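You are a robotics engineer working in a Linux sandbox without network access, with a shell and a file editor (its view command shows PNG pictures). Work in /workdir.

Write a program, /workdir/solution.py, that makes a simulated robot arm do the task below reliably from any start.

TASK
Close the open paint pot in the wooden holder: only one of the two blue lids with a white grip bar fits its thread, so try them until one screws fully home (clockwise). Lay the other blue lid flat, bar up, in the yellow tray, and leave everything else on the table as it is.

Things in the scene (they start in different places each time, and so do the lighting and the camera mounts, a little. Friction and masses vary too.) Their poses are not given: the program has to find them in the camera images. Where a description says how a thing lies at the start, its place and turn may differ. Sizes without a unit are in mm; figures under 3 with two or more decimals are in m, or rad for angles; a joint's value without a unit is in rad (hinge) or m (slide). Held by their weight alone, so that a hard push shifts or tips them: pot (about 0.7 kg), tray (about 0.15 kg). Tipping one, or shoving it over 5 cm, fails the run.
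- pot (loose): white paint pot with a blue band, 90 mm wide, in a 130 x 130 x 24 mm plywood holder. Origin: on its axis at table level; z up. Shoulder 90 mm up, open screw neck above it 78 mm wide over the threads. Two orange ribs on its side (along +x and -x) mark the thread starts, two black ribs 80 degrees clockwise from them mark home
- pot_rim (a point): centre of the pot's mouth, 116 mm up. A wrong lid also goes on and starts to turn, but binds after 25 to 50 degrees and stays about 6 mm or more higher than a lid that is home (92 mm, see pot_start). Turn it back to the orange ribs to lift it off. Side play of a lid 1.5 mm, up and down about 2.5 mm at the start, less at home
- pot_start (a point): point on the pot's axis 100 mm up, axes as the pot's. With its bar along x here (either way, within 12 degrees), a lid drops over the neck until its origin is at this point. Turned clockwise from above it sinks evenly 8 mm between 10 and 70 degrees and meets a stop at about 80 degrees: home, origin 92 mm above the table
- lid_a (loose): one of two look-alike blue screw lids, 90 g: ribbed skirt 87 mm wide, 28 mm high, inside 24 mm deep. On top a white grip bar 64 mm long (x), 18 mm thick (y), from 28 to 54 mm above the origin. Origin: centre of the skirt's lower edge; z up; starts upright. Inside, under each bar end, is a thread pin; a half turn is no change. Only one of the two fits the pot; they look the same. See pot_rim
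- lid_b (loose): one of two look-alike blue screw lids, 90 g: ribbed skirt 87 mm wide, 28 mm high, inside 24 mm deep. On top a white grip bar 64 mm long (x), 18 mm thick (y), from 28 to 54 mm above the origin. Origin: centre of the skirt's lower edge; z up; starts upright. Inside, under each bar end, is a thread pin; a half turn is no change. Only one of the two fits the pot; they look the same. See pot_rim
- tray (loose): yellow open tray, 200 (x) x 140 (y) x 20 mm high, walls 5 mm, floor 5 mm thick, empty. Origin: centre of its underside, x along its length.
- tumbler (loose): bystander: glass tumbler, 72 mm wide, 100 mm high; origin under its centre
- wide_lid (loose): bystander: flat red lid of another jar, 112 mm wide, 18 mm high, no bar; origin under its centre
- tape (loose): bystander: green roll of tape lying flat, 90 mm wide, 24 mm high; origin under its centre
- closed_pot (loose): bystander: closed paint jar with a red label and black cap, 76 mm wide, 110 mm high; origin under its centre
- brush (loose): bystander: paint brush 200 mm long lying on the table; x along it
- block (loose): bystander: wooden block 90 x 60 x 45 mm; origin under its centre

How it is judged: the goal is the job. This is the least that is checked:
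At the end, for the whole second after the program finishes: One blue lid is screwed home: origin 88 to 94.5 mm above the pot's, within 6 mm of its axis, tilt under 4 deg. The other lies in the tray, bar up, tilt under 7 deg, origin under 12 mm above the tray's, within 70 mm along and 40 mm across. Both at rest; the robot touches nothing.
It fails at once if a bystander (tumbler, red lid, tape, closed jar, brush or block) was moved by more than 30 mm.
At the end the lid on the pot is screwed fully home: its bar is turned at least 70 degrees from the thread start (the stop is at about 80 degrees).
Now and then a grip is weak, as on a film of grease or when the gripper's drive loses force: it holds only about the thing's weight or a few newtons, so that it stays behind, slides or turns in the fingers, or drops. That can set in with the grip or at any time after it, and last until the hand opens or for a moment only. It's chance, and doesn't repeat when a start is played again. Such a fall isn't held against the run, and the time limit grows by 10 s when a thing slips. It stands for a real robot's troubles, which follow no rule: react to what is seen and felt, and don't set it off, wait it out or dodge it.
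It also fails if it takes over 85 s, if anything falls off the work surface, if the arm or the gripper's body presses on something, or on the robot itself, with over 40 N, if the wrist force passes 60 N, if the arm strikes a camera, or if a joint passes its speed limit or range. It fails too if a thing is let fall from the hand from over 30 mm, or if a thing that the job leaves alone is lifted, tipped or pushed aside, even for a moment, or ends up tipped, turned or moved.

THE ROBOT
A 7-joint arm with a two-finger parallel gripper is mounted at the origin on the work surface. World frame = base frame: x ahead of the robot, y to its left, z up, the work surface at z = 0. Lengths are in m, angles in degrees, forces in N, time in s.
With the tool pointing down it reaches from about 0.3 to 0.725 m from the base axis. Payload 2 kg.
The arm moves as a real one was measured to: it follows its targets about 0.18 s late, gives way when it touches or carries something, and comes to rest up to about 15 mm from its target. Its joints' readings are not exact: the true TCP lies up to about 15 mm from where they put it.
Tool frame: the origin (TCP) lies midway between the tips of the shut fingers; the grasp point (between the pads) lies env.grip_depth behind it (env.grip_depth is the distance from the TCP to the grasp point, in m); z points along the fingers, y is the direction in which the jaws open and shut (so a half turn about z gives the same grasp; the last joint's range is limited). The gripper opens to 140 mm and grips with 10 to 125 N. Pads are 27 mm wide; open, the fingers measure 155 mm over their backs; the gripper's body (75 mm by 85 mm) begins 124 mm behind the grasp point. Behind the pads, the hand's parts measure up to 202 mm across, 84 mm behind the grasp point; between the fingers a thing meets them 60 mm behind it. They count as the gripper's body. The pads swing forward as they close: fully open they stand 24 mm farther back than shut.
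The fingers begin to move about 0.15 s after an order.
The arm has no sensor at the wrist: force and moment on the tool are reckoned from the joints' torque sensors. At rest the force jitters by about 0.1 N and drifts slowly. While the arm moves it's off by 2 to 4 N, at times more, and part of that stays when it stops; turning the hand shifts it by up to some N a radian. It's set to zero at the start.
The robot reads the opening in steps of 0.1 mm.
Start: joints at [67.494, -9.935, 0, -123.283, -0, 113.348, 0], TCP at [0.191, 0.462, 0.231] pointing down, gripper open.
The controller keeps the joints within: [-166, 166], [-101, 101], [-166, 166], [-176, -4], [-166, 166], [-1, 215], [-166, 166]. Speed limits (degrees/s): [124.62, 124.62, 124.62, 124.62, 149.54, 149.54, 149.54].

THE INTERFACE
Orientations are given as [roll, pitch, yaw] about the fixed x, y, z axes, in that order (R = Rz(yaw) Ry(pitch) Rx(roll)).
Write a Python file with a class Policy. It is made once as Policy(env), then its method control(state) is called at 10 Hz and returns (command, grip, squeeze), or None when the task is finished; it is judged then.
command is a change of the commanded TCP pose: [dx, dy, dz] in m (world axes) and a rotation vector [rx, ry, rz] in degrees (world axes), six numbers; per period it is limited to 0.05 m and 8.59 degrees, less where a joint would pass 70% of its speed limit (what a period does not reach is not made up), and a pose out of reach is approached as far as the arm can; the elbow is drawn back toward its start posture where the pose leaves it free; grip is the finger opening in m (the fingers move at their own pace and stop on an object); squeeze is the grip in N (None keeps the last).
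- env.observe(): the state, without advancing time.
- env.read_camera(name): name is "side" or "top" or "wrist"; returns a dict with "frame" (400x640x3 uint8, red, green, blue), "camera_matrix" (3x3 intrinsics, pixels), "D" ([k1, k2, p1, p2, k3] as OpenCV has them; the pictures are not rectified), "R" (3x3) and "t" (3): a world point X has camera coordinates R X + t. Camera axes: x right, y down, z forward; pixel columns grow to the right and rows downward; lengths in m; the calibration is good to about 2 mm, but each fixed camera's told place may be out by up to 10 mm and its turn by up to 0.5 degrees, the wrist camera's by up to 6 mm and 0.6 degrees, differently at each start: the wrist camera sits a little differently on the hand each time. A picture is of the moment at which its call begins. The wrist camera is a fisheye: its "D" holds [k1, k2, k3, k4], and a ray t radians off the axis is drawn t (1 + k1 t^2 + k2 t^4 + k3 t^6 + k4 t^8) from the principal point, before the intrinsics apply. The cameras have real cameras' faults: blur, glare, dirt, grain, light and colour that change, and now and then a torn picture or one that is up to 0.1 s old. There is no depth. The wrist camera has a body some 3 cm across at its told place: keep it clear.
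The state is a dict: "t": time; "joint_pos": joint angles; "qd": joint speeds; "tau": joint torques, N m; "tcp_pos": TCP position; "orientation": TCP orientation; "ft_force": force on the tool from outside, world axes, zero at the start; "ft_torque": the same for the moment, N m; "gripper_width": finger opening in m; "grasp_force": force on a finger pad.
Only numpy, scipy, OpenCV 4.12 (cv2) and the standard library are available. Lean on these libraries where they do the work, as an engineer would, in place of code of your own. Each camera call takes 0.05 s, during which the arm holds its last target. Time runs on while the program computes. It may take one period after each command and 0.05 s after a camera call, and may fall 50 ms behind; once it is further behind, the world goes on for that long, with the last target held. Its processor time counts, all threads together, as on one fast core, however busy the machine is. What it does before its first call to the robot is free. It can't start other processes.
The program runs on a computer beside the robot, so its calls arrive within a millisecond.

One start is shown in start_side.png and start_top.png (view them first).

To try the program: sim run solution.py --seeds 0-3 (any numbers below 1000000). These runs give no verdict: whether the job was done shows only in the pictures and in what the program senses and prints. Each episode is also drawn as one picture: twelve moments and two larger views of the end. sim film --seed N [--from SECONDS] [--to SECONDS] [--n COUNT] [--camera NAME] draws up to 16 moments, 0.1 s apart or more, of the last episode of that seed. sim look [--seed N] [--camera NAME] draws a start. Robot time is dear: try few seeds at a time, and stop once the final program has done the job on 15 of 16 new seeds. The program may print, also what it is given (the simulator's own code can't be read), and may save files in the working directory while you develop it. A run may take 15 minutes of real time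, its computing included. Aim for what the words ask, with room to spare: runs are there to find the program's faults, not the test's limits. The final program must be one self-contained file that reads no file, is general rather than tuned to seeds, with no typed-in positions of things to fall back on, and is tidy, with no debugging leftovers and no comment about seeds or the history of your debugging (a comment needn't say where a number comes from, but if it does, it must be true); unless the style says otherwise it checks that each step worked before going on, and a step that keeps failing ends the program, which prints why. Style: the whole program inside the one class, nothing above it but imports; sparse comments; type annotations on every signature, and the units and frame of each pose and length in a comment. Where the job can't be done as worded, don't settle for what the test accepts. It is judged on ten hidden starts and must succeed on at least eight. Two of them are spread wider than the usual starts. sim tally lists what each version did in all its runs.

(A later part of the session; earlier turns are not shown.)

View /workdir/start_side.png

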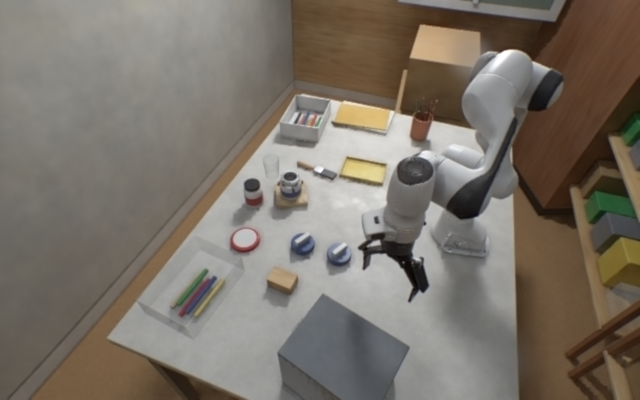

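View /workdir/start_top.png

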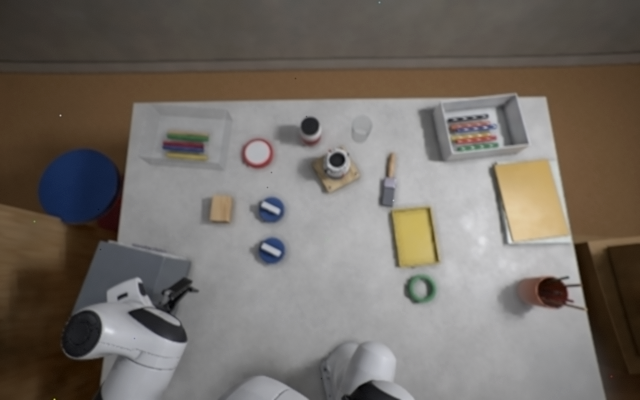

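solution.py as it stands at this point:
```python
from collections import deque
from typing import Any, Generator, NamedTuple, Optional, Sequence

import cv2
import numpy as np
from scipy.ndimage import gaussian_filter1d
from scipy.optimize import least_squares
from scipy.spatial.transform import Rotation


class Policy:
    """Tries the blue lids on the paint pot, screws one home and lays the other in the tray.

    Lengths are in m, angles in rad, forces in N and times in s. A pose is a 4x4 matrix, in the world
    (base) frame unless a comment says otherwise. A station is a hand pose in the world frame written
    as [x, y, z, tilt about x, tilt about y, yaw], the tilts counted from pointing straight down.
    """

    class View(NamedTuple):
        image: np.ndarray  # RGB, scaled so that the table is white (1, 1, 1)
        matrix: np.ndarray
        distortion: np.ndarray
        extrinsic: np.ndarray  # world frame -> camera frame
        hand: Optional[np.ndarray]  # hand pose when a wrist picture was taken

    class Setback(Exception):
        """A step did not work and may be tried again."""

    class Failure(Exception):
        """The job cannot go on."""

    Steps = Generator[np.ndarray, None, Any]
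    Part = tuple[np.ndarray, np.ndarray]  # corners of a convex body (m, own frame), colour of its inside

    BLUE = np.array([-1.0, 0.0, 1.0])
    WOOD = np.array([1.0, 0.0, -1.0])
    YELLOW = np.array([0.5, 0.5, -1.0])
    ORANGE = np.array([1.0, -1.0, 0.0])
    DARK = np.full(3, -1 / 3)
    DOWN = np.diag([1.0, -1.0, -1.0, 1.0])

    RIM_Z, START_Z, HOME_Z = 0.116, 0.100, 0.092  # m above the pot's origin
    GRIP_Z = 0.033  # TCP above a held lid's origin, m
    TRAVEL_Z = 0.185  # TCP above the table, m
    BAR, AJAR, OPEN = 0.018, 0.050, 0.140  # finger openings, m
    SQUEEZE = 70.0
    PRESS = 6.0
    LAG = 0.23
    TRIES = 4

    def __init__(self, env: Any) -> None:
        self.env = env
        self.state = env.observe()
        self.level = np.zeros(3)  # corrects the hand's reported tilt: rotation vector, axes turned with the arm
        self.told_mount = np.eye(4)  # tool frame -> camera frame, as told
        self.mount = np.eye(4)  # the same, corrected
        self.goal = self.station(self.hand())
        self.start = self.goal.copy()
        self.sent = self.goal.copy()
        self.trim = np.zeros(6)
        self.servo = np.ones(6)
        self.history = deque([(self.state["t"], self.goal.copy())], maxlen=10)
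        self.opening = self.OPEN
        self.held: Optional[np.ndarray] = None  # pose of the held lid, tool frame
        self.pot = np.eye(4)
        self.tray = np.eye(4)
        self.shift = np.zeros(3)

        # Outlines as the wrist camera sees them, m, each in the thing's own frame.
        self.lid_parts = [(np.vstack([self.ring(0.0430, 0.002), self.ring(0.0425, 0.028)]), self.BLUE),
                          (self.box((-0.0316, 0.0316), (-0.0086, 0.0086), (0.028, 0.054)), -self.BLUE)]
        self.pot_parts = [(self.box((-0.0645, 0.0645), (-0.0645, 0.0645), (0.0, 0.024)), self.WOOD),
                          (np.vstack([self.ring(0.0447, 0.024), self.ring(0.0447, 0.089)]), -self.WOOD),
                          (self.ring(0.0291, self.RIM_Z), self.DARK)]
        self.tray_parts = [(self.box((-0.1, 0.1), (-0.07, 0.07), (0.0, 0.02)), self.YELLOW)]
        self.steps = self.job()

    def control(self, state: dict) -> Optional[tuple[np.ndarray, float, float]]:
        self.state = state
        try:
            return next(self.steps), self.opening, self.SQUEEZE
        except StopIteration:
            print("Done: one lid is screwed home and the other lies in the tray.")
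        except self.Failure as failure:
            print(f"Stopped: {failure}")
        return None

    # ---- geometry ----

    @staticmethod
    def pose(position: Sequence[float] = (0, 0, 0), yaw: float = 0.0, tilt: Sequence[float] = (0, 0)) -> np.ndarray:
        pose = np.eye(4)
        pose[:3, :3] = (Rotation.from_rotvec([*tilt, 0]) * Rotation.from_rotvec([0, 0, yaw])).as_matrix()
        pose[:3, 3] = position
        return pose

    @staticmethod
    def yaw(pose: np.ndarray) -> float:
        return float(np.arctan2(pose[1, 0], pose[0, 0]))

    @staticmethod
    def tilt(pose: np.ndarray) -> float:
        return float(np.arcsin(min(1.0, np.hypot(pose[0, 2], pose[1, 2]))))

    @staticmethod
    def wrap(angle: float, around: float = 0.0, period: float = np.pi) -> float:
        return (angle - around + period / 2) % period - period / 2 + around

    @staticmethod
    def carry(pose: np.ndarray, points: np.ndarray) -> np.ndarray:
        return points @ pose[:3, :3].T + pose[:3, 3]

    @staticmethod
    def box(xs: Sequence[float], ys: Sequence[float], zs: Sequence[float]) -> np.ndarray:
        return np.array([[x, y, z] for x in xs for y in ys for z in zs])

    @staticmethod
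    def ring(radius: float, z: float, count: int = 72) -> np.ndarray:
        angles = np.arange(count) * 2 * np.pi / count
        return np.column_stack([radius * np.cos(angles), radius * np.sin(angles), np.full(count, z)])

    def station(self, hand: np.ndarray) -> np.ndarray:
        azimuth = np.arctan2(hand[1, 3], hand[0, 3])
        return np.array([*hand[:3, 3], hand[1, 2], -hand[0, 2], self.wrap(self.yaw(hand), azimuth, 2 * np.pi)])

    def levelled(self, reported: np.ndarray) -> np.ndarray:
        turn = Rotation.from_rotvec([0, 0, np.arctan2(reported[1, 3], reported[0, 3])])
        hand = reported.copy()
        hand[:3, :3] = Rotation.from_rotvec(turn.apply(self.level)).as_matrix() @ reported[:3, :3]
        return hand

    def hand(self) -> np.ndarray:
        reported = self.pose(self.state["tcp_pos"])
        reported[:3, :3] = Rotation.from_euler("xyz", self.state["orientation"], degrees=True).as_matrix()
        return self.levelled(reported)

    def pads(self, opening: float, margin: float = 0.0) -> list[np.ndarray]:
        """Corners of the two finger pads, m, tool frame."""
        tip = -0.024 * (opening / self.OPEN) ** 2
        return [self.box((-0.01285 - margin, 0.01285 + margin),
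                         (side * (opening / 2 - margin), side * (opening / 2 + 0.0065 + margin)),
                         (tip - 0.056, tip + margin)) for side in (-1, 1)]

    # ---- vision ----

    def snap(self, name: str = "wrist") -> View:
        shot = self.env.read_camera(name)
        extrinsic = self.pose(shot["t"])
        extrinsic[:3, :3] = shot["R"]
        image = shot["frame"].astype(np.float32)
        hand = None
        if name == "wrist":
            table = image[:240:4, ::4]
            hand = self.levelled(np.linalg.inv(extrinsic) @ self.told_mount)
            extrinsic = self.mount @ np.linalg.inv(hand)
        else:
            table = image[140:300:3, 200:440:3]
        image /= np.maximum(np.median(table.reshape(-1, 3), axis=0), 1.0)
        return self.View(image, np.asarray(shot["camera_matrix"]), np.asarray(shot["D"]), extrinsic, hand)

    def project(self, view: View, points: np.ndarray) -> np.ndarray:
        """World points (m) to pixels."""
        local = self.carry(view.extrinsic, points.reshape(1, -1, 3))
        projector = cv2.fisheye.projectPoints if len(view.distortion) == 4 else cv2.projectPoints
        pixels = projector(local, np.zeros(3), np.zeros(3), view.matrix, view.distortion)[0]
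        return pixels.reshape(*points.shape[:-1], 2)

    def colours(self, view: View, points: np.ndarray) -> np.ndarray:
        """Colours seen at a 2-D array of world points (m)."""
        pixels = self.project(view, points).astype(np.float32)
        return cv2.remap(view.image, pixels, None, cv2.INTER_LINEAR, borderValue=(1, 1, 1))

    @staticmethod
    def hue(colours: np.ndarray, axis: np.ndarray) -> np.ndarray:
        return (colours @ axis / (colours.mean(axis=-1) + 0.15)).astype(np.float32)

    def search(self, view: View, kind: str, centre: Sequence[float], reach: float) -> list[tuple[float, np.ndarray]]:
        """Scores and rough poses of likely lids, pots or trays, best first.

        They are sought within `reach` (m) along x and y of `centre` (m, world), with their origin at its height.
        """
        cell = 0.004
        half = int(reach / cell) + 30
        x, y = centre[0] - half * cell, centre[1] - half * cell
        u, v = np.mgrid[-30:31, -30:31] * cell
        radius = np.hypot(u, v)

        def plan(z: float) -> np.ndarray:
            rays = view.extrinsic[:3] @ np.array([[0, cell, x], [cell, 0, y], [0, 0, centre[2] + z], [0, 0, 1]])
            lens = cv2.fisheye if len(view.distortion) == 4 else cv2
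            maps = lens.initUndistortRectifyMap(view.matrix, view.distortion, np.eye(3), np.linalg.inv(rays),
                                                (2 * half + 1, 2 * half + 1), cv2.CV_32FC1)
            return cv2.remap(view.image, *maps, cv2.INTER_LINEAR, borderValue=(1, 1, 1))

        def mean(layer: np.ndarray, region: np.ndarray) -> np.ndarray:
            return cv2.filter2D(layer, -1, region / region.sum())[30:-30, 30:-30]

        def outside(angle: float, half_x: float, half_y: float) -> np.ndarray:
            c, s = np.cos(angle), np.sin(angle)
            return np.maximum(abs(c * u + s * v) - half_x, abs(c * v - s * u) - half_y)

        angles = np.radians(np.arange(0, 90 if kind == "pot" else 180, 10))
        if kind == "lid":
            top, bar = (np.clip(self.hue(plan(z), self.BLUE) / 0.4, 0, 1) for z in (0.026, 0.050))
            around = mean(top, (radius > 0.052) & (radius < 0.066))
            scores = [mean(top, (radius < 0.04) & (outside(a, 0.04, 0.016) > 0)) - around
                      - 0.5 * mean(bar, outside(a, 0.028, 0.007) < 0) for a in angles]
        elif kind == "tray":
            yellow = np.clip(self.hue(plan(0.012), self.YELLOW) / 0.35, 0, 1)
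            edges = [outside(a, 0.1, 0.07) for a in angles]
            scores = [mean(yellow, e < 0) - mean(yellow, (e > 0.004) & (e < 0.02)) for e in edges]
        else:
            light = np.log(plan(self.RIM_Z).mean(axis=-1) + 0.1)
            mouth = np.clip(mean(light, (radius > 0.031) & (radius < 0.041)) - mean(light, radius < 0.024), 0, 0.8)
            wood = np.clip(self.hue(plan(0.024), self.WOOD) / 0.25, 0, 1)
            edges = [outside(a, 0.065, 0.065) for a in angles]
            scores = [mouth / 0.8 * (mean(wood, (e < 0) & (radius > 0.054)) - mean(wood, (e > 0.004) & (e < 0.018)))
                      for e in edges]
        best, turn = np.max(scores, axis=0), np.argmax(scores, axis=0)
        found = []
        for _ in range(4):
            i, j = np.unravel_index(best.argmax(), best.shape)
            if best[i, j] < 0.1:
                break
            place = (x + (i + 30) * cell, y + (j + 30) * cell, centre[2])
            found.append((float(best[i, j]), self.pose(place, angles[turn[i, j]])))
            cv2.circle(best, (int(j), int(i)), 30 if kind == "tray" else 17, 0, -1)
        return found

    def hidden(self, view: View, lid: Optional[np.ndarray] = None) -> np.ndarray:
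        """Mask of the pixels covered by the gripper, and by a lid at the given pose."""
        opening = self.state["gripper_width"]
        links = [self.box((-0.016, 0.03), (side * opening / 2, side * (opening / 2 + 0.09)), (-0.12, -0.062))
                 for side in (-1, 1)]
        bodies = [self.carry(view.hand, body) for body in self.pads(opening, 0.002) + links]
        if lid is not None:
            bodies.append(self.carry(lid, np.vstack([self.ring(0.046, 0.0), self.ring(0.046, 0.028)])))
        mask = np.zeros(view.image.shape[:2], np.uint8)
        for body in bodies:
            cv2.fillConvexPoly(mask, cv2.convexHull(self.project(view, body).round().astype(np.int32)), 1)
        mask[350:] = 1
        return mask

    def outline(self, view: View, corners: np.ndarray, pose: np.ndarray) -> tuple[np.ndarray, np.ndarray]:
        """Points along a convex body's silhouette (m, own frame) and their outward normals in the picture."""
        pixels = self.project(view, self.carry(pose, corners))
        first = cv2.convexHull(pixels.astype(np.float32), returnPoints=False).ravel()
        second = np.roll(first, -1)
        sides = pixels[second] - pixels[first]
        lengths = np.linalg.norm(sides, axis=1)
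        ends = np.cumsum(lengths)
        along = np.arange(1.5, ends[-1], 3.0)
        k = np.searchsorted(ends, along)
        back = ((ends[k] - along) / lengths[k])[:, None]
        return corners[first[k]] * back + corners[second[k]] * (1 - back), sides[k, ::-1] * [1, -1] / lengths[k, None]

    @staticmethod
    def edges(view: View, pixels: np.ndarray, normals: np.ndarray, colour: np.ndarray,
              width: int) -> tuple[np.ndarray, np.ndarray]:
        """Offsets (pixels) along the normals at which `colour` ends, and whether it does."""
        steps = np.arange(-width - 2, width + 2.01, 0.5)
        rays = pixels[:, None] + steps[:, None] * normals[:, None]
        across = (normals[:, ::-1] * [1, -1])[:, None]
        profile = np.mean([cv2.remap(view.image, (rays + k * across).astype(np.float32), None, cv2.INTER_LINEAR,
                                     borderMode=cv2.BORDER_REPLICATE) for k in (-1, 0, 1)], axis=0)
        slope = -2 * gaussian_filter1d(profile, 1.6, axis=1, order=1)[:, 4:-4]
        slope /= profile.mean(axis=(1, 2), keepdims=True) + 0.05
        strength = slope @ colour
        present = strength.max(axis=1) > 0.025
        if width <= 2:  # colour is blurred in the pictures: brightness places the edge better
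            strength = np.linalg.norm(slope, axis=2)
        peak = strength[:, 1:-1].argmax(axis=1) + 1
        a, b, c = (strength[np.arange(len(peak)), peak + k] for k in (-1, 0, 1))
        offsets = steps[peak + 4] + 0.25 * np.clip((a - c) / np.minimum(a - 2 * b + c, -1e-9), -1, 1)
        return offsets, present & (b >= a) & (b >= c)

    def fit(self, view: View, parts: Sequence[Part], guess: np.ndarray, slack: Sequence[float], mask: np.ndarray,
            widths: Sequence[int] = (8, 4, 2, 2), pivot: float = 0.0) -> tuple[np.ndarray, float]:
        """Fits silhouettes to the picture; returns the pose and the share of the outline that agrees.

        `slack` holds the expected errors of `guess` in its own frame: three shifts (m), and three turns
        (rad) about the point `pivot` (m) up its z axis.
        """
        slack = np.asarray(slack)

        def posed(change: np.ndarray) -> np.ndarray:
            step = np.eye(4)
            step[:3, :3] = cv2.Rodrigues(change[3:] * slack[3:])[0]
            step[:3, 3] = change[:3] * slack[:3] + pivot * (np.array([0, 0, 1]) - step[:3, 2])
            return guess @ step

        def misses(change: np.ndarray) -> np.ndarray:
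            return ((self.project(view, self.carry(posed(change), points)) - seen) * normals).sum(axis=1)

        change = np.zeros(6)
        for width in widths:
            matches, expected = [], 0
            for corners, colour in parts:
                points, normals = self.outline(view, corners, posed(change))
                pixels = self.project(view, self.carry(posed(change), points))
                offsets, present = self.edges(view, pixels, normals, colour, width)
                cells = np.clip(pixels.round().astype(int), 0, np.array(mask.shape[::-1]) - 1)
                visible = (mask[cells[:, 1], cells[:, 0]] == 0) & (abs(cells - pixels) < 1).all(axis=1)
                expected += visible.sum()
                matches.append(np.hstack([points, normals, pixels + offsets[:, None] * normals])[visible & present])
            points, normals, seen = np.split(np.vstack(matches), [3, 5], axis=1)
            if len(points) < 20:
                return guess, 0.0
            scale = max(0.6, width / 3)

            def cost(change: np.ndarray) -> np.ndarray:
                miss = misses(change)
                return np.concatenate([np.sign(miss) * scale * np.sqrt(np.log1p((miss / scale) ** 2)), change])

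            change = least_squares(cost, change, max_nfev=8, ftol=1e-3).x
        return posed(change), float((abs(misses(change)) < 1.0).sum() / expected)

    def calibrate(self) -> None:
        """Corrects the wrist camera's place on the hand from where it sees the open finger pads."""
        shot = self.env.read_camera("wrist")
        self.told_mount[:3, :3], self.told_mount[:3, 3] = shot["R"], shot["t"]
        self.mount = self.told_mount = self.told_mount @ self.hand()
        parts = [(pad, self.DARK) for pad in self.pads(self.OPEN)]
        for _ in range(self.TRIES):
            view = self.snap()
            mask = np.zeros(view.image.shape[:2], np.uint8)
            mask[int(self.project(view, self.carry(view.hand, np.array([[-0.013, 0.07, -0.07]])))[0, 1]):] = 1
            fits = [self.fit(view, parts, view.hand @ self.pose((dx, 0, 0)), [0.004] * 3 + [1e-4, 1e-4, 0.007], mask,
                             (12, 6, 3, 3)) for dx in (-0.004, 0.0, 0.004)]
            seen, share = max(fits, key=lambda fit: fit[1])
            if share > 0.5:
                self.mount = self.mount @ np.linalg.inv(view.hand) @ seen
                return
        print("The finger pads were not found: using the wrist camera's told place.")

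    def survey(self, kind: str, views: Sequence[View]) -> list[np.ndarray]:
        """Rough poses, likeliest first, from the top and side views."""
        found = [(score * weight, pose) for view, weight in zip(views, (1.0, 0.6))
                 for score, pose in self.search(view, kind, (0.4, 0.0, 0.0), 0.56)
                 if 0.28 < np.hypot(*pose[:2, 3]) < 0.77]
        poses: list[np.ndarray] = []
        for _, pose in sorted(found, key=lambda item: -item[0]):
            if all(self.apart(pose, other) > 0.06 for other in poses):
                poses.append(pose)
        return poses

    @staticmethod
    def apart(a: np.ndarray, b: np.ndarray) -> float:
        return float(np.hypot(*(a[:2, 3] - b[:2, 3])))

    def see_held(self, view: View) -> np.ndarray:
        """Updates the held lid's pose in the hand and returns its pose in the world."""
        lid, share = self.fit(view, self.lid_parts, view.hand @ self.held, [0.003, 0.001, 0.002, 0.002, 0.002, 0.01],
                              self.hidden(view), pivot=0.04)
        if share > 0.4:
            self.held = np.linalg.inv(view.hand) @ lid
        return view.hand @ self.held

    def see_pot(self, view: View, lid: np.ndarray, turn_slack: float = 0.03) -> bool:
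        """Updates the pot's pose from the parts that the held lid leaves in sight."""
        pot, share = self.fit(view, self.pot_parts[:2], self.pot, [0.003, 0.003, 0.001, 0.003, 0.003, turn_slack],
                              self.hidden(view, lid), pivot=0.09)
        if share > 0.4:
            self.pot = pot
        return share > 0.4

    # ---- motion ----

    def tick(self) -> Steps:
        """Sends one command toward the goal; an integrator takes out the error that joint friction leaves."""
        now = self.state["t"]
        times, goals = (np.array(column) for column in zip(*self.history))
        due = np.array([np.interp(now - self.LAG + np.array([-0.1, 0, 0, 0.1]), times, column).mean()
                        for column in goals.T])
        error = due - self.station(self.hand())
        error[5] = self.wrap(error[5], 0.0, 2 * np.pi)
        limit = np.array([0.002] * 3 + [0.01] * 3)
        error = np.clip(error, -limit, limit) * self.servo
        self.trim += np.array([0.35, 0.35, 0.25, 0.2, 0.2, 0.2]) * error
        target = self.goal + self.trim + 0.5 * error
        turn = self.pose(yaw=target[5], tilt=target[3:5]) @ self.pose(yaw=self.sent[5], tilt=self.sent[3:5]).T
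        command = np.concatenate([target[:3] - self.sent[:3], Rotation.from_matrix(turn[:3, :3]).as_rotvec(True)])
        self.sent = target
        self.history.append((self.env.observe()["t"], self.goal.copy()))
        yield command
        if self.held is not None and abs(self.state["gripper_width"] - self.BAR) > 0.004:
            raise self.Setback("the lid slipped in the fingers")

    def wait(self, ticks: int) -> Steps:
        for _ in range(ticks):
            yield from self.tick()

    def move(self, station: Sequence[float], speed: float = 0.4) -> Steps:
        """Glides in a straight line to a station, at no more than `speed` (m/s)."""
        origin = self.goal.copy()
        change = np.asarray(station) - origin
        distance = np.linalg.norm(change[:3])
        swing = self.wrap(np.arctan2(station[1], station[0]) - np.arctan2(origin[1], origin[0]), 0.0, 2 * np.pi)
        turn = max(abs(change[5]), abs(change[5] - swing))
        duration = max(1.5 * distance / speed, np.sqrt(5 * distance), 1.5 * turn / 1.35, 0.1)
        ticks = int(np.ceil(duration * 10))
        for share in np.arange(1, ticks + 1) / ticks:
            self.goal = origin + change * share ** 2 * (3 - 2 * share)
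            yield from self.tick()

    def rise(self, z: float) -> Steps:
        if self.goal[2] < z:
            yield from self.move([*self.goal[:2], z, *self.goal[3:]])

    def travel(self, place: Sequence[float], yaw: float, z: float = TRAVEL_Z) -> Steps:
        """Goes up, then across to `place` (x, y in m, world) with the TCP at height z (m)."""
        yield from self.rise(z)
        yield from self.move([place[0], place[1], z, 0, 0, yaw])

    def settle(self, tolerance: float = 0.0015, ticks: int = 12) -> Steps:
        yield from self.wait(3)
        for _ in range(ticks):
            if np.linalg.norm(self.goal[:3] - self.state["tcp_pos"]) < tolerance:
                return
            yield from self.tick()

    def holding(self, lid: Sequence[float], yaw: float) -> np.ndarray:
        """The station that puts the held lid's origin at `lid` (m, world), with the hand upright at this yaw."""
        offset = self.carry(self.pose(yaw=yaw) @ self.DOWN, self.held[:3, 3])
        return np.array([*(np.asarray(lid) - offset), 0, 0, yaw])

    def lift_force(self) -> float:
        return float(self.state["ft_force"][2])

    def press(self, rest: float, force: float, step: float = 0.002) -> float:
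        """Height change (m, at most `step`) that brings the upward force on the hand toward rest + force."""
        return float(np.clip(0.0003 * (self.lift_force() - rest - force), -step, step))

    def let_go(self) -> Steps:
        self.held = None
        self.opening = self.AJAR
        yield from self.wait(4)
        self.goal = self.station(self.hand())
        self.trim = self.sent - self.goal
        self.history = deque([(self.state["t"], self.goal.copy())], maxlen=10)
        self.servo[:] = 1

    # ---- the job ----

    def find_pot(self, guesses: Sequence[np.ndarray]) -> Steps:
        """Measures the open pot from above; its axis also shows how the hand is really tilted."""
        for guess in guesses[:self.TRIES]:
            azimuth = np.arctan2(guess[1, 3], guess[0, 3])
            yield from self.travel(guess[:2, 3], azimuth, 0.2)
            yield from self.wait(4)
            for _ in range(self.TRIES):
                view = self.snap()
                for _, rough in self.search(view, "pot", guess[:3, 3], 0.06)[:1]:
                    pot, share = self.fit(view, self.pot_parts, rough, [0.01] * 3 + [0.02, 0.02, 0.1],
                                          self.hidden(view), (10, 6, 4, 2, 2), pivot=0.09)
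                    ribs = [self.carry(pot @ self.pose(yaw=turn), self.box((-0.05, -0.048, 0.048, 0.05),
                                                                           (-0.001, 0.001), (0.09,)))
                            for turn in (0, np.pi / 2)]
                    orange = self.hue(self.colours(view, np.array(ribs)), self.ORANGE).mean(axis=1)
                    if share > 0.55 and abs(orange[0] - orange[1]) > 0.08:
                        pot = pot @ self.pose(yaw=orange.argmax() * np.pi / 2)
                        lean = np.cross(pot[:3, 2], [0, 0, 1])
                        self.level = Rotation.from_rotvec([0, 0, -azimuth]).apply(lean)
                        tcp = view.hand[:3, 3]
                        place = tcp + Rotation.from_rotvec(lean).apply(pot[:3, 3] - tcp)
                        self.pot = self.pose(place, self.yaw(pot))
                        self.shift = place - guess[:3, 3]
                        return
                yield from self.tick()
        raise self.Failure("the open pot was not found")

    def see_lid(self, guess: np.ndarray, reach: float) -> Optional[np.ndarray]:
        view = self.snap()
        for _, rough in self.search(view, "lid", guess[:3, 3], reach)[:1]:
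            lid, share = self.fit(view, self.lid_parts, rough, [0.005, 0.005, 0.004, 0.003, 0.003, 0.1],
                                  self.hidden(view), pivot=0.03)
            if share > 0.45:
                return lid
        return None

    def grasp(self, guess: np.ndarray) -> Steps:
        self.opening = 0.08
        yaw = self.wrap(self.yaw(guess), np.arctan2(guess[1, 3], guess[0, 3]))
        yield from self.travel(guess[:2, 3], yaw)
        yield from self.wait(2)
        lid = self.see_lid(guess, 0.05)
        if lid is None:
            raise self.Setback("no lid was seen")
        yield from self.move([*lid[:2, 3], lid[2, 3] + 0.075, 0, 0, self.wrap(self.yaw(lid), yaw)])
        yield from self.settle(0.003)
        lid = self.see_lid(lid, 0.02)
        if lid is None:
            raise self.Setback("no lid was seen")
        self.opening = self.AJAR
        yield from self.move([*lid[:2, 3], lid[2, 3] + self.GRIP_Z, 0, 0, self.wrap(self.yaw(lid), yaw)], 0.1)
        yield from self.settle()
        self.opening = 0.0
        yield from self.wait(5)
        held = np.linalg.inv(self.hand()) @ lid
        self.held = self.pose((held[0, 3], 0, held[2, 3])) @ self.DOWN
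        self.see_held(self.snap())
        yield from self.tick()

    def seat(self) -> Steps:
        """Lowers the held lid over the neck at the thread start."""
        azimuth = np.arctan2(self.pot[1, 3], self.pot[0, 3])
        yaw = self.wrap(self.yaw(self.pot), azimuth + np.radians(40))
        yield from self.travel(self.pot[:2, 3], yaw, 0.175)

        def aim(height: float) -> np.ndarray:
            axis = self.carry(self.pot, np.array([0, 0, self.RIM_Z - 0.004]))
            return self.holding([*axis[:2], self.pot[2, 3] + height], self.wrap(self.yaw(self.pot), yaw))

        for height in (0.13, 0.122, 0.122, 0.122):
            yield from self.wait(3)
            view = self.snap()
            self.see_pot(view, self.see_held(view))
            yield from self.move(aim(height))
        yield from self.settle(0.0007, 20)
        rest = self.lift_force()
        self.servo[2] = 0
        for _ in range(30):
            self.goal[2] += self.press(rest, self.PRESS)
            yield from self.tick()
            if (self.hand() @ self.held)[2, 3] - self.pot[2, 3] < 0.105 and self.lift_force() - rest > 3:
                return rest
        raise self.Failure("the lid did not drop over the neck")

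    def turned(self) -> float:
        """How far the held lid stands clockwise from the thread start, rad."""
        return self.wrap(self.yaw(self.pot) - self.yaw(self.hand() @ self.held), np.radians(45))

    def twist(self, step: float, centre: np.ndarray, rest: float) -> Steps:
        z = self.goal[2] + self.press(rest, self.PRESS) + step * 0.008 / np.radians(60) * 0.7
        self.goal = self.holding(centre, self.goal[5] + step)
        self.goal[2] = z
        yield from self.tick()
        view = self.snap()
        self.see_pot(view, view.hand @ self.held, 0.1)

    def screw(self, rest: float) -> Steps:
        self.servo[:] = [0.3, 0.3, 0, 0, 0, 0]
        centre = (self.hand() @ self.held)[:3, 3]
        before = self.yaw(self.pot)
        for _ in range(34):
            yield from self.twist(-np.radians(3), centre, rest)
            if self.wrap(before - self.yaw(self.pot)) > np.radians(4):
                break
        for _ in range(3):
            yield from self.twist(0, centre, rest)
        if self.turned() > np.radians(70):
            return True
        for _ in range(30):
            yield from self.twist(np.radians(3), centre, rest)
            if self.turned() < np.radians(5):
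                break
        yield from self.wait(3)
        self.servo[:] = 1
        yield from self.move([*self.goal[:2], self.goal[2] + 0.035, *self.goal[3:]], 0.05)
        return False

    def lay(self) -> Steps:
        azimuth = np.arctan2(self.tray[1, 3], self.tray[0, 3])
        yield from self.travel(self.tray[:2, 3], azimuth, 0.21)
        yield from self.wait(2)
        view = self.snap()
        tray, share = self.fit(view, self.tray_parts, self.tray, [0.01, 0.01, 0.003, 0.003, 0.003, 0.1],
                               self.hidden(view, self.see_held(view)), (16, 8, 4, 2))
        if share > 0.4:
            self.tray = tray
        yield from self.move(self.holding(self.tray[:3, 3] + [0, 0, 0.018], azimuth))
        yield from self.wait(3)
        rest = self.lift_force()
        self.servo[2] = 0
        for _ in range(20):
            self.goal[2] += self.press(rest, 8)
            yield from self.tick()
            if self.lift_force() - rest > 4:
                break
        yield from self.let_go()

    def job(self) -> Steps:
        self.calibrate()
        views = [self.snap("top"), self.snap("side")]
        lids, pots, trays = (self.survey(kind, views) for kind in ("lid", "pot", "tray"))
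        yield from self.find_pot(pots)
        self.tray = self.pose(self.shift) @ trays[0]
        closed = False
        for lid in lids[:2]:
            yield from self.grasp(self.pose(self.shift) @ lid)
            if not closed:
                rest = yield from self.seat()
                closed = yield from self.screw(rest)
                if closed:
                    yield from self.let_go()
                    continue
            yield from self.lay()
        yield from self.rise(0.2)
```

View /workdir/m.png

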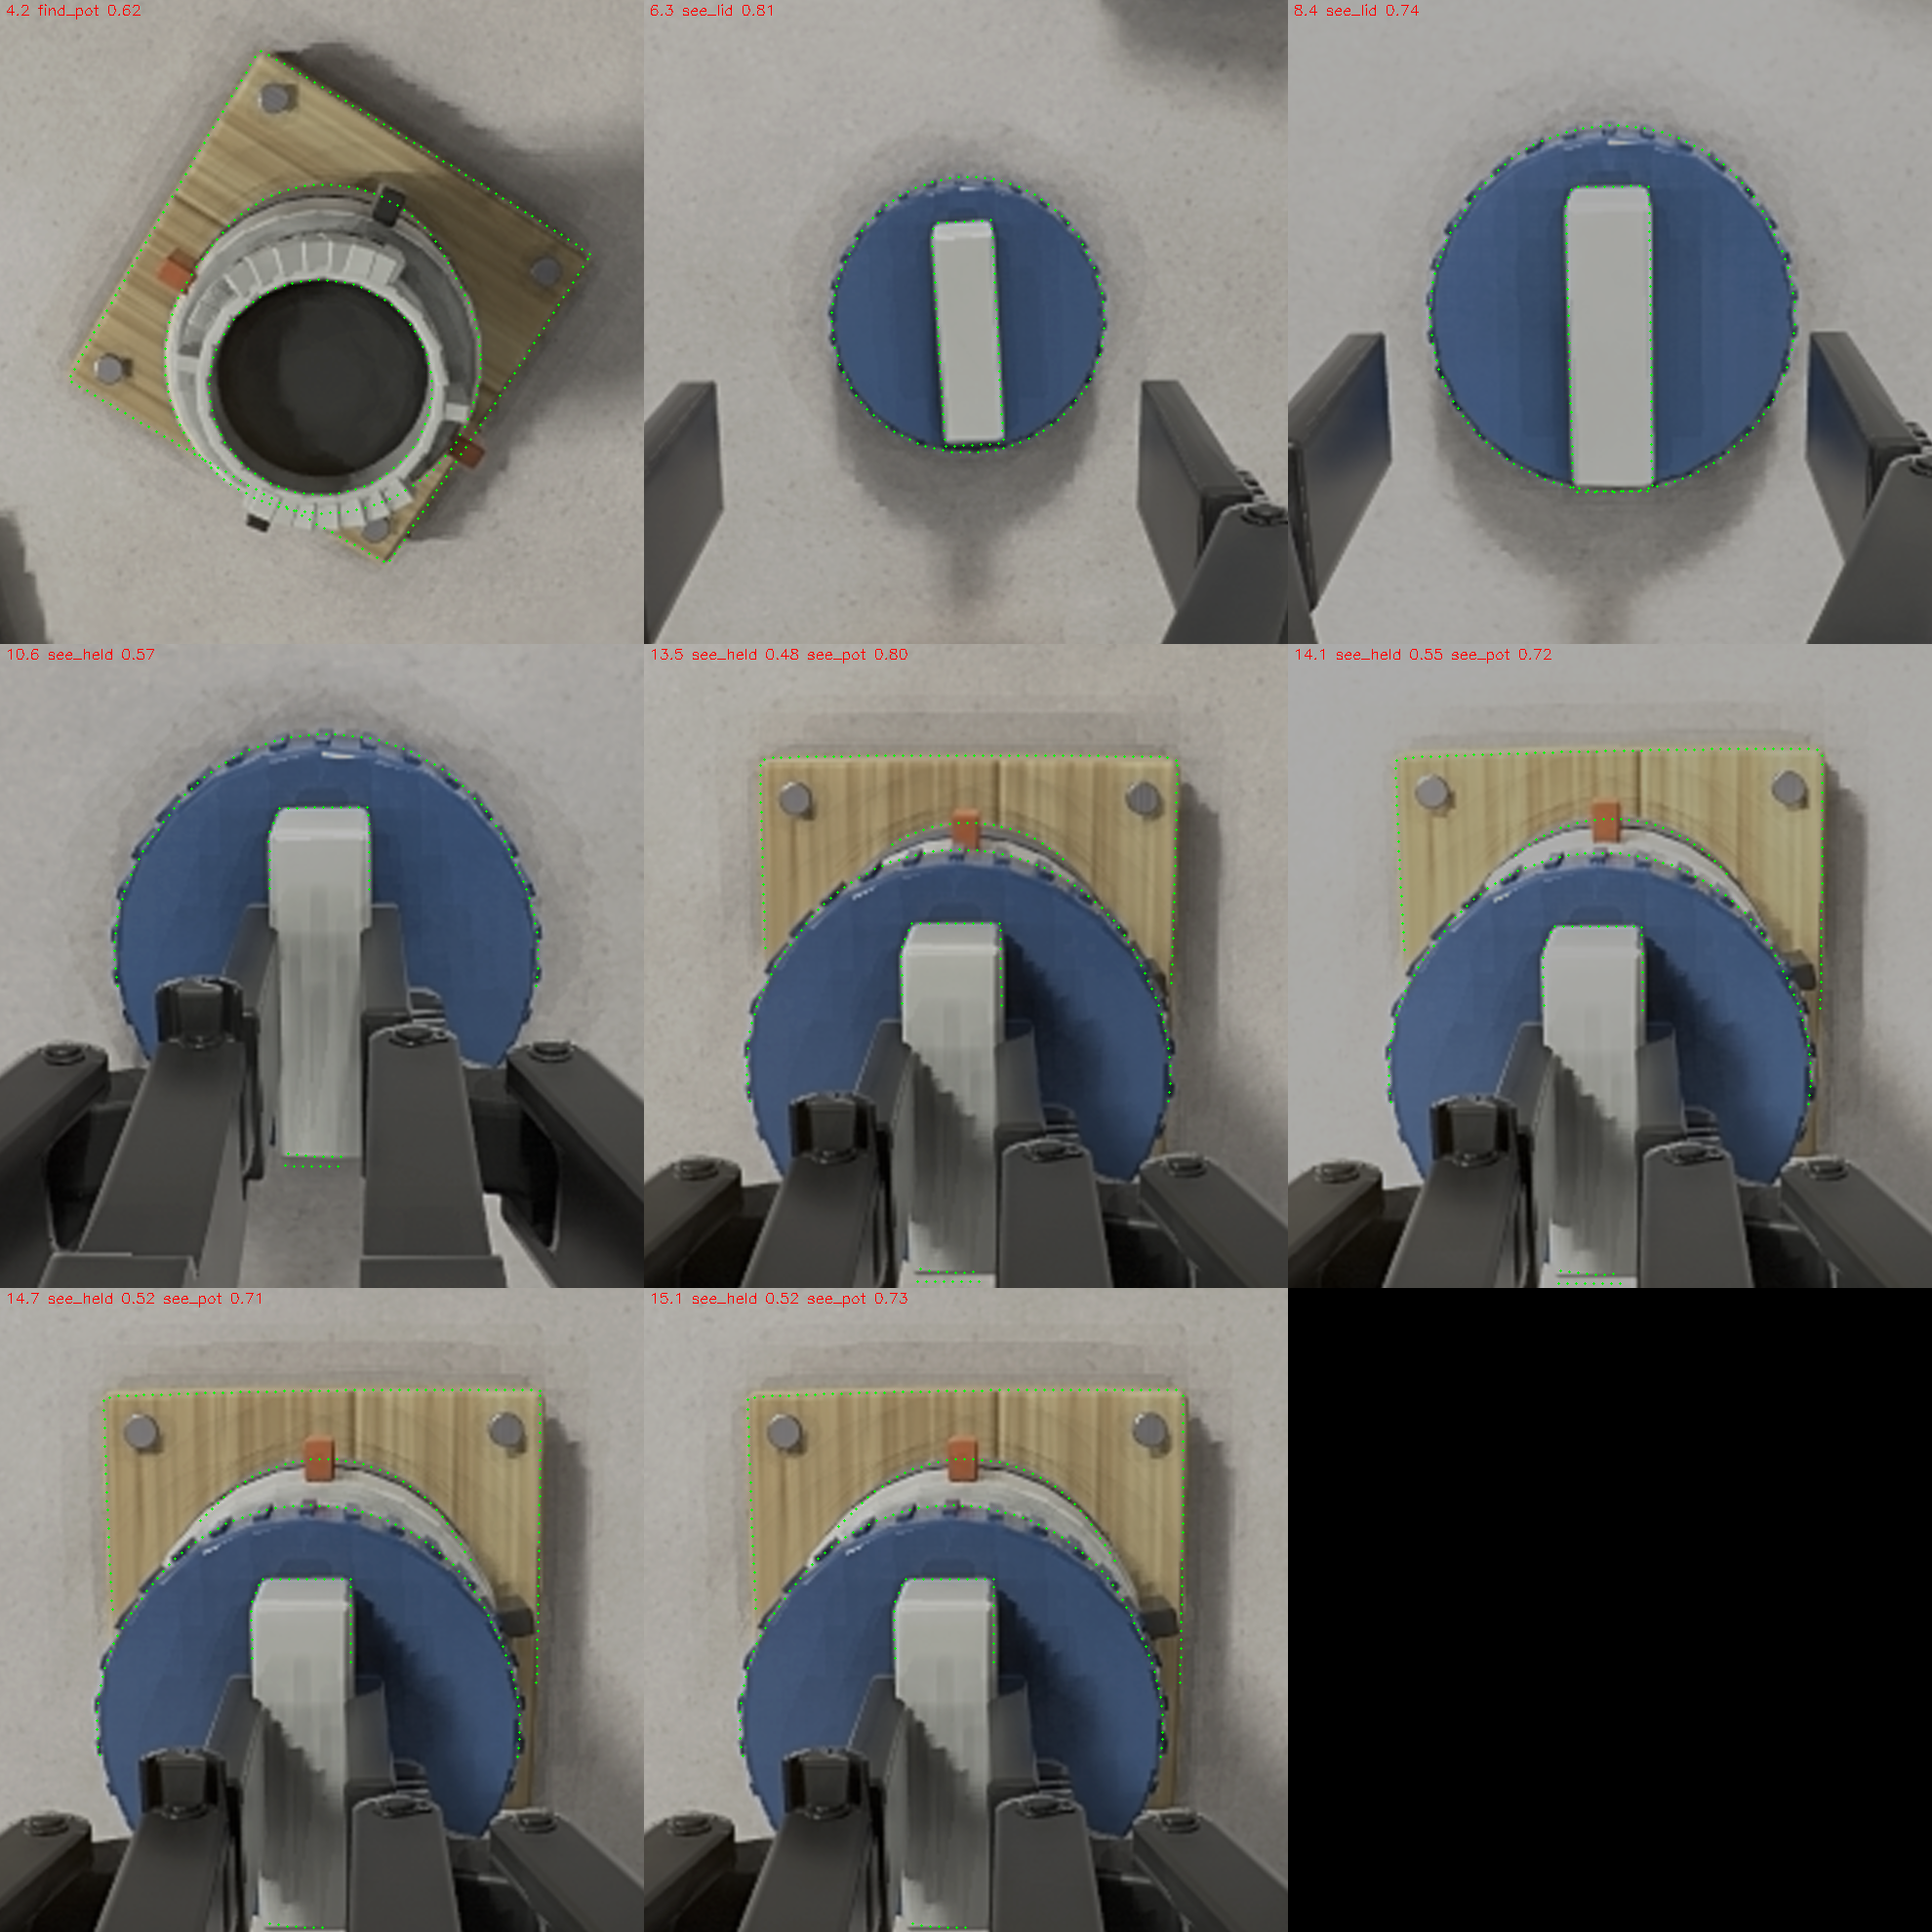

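```bash
cd /workdir; sim film --seed 4 --from 17.9 --to 20.5 --n 9 --camera wrist
```

```text
picture: /workdir/pics/part_0_4.png
```

View /workdir/pics/part_0_4.png

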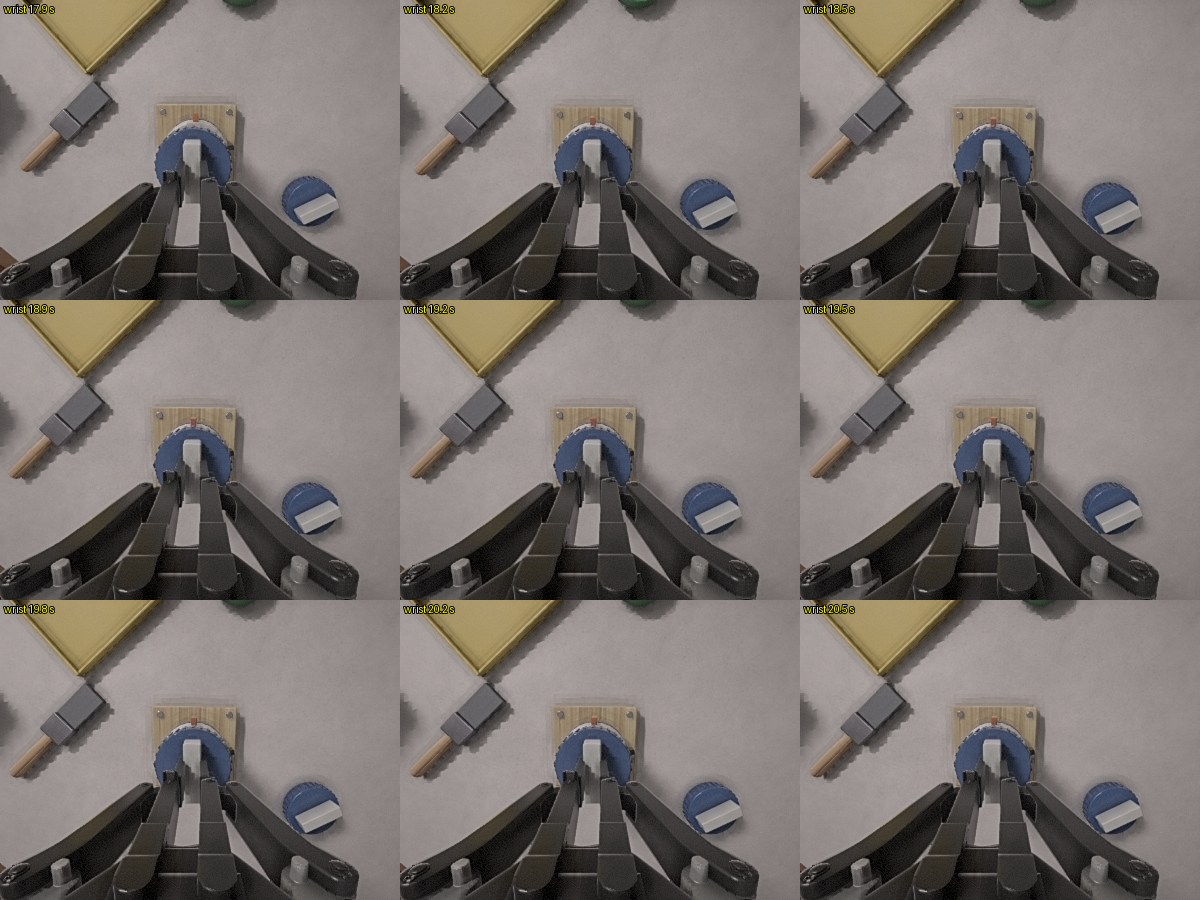

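```bash
cd /workdir; python3 - <<'E'
s=open('solution.py').read()
def rep(a,b):
    global s
    assert s.count(a)==1,a
    s=s.replace(a,b)
rep("self.ring(0.0430, 0.002), self.ring(0.0425, 0.028)","self.ring(0.0432, 0.002), self.ring(0.0432, 0.027)")
rep('''                          (self.ring(0.0291, self.RIM_Z), self.DARK)]
''','''                          *((self.box((side * 0.045, side * 0.0525), (-0.0033, 0.0033), (0.08, 0.091)), self.ORANGE)
                            for side in (-1, 1)),
                          (self.ring(0.0291, self.RIM_Z), self.DARK)]
''')
rep('''self.pot_parts[:2], self.pot, [0.003, 0.003, 0.001, 0.003, 0.003, turn_slack],
                              self.hidden(view, lid), pivot=0.09)
        if share > 0.4:
            self.pot = pot
''','''self.pot_parts[:-1], self.pot, [0.003, 0.003, 1e-4, 0.007, 0.007, turn_slack],
                              self.hidden(view, lid), pivot=0.1)
        if share > 0.4:
            self.pot = self.pose([*self.carry(pot, np.array([0, 0, 0.11]))[:2], self.pot[2, 3]], self.yaw(pot))
''')
rep('''        limit = np.array([0.002] * 3 + [0.01] * 3)
        error = np.clip(error, -limit, limit) * self.servo
''','''        limit = np.array([0.004] * 3 + [0.015] * 3)
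        error = np.clip(error, -limit, limit) * self.servo
        sweep = abs(goals[-1] - goals[max(-3, -len(goals))])
        error[:3] /= 1 + (np.linalg.norm(sweep[:3]) / 0.008) ** 2  # the lag is not known well enough at speed
        error[5] /= 1 + (sweep[5] / 0.03) ** 2
''')
rep('''abs(self.state["gripper_width"] - self.BAR) > 0.004''','''not 0.01 < self.state["gripper_width"] < 0.021''')
rep("0.0003 * (self.lift","0.0005 * (self.lift")
a=s.index("        def aim(height"); b=s.index("    def turned(")
s=s[:a]+'''        def aim() -> np.ndarray:
            view = self.snap()
            self.see_pot(view, self.see_held(view))
            return self.holding(self.pot[:3, 3] + [0, 0, 0.134], self.wrap(self.yaw(self.pot), yaw))

        yield from self.wait(3)
        yield from self.move(aim())
        yield from self.wait(2)
        self.servo[2] = 0
        forces, stuck, waited = [], 0, 0
        for _ in range(80):
            height = (self.hand() @ self.held)[2, 3] - self.pot[2, 3]
            if height > 0.123 and len(forces) < 8 or not forces:
                forces.append(self.lift_force())
            rest = float(np.median(forces))
            touching = self.lift_force() - rest > 2.5
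            if height < 0.107 and touching:
                return rest
            z = self.goal[2]
            self.goal = aim()
            off = np.hypot(*(self.goal[:2] - self.state["tcp_pos"][:2]))
            if 0.119 < height < 0.126 and off > 0.0008 and waited < 12:
                waited += 1
                self.goal[2] = z - 0.0003
            else:
                self.goal[2] = z + self.press(rest, 4.0, 0.0015 if height > 0.11 else 0.003)
            stuck = stuck + 1 if height > 0.11 and (touching or stuck) else 0
            if stuck > 3:
                self.goal[:2] += min(0.0002 * stuck, 0.005) * np.array([np.cos(0.7 * stuck), np.sin(0.7 * stuck)])
            yield from self.tick()
        raise self.Failure("the lid did not drop over the neck")

'''+s[b:]
open('solution.py','w').write(s)
E
sim run dev.py --seeds 4-6
```

```text
seed 4: ran (38.51 s, 2.11 s of it while the program computed)
  peaks (forces smoothed over 0.04 s; joint_speed as a share of its limit): {'wrist_N': 6.48, 'joint_speed': 0.33}
  printed:
    tag 404232387
    Done: one lid is screwed home and the other lies in the tray.
seed 5: ran (43.92 s, 2.17 s of it while the program computed)
  peaks (forces smoothed over 0.04 s; joint_speed as a share of its limit): {'wrist_N': 5.97, 'joint_speed': 0.39}
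  printed:
    tag 394555756
    Done: one lid is screwed home and the other lies in the tray.
seed 6: stopped at 51.89 s: the program stopped with an error, or used up its computing time (51.89 s, 1.64 s of it while the program computed)
  peaks (forces smoothed over 0.04 s; joint_speed as a share of its limit): {'wrist_N': 8.61, 'joint_speed': 0.52}
  printed:
    Traceback (most recent call last):
      File "/workdir/dev.py", line 24, in control
        if r is None or (st['t']>83 and len(s.log)%5==0): pickle.dump((s.log,s.fits),open(f'/workdir/d/r_{s.tag}.pkl','wb'))
                                                          ~~~~~~~~~~~^^^^^^^^^^^^^^^^^^^^^^^^^^^^^^^^^^^^^^^^^^^^^^^^^^^^^^^
    OSError: [Errno 27] File too large
    tag 399297701
    Done: one lid is screwed home and the other lies in the tray.
seed 4 drawn, picture: /workdir/pics/film_25_4.png
seed 5 drawn, picture: /workdir/pics/film_25_5.png
seed 6 drawn, picture: /workdir/pics/film_25_6.png
3 run
```

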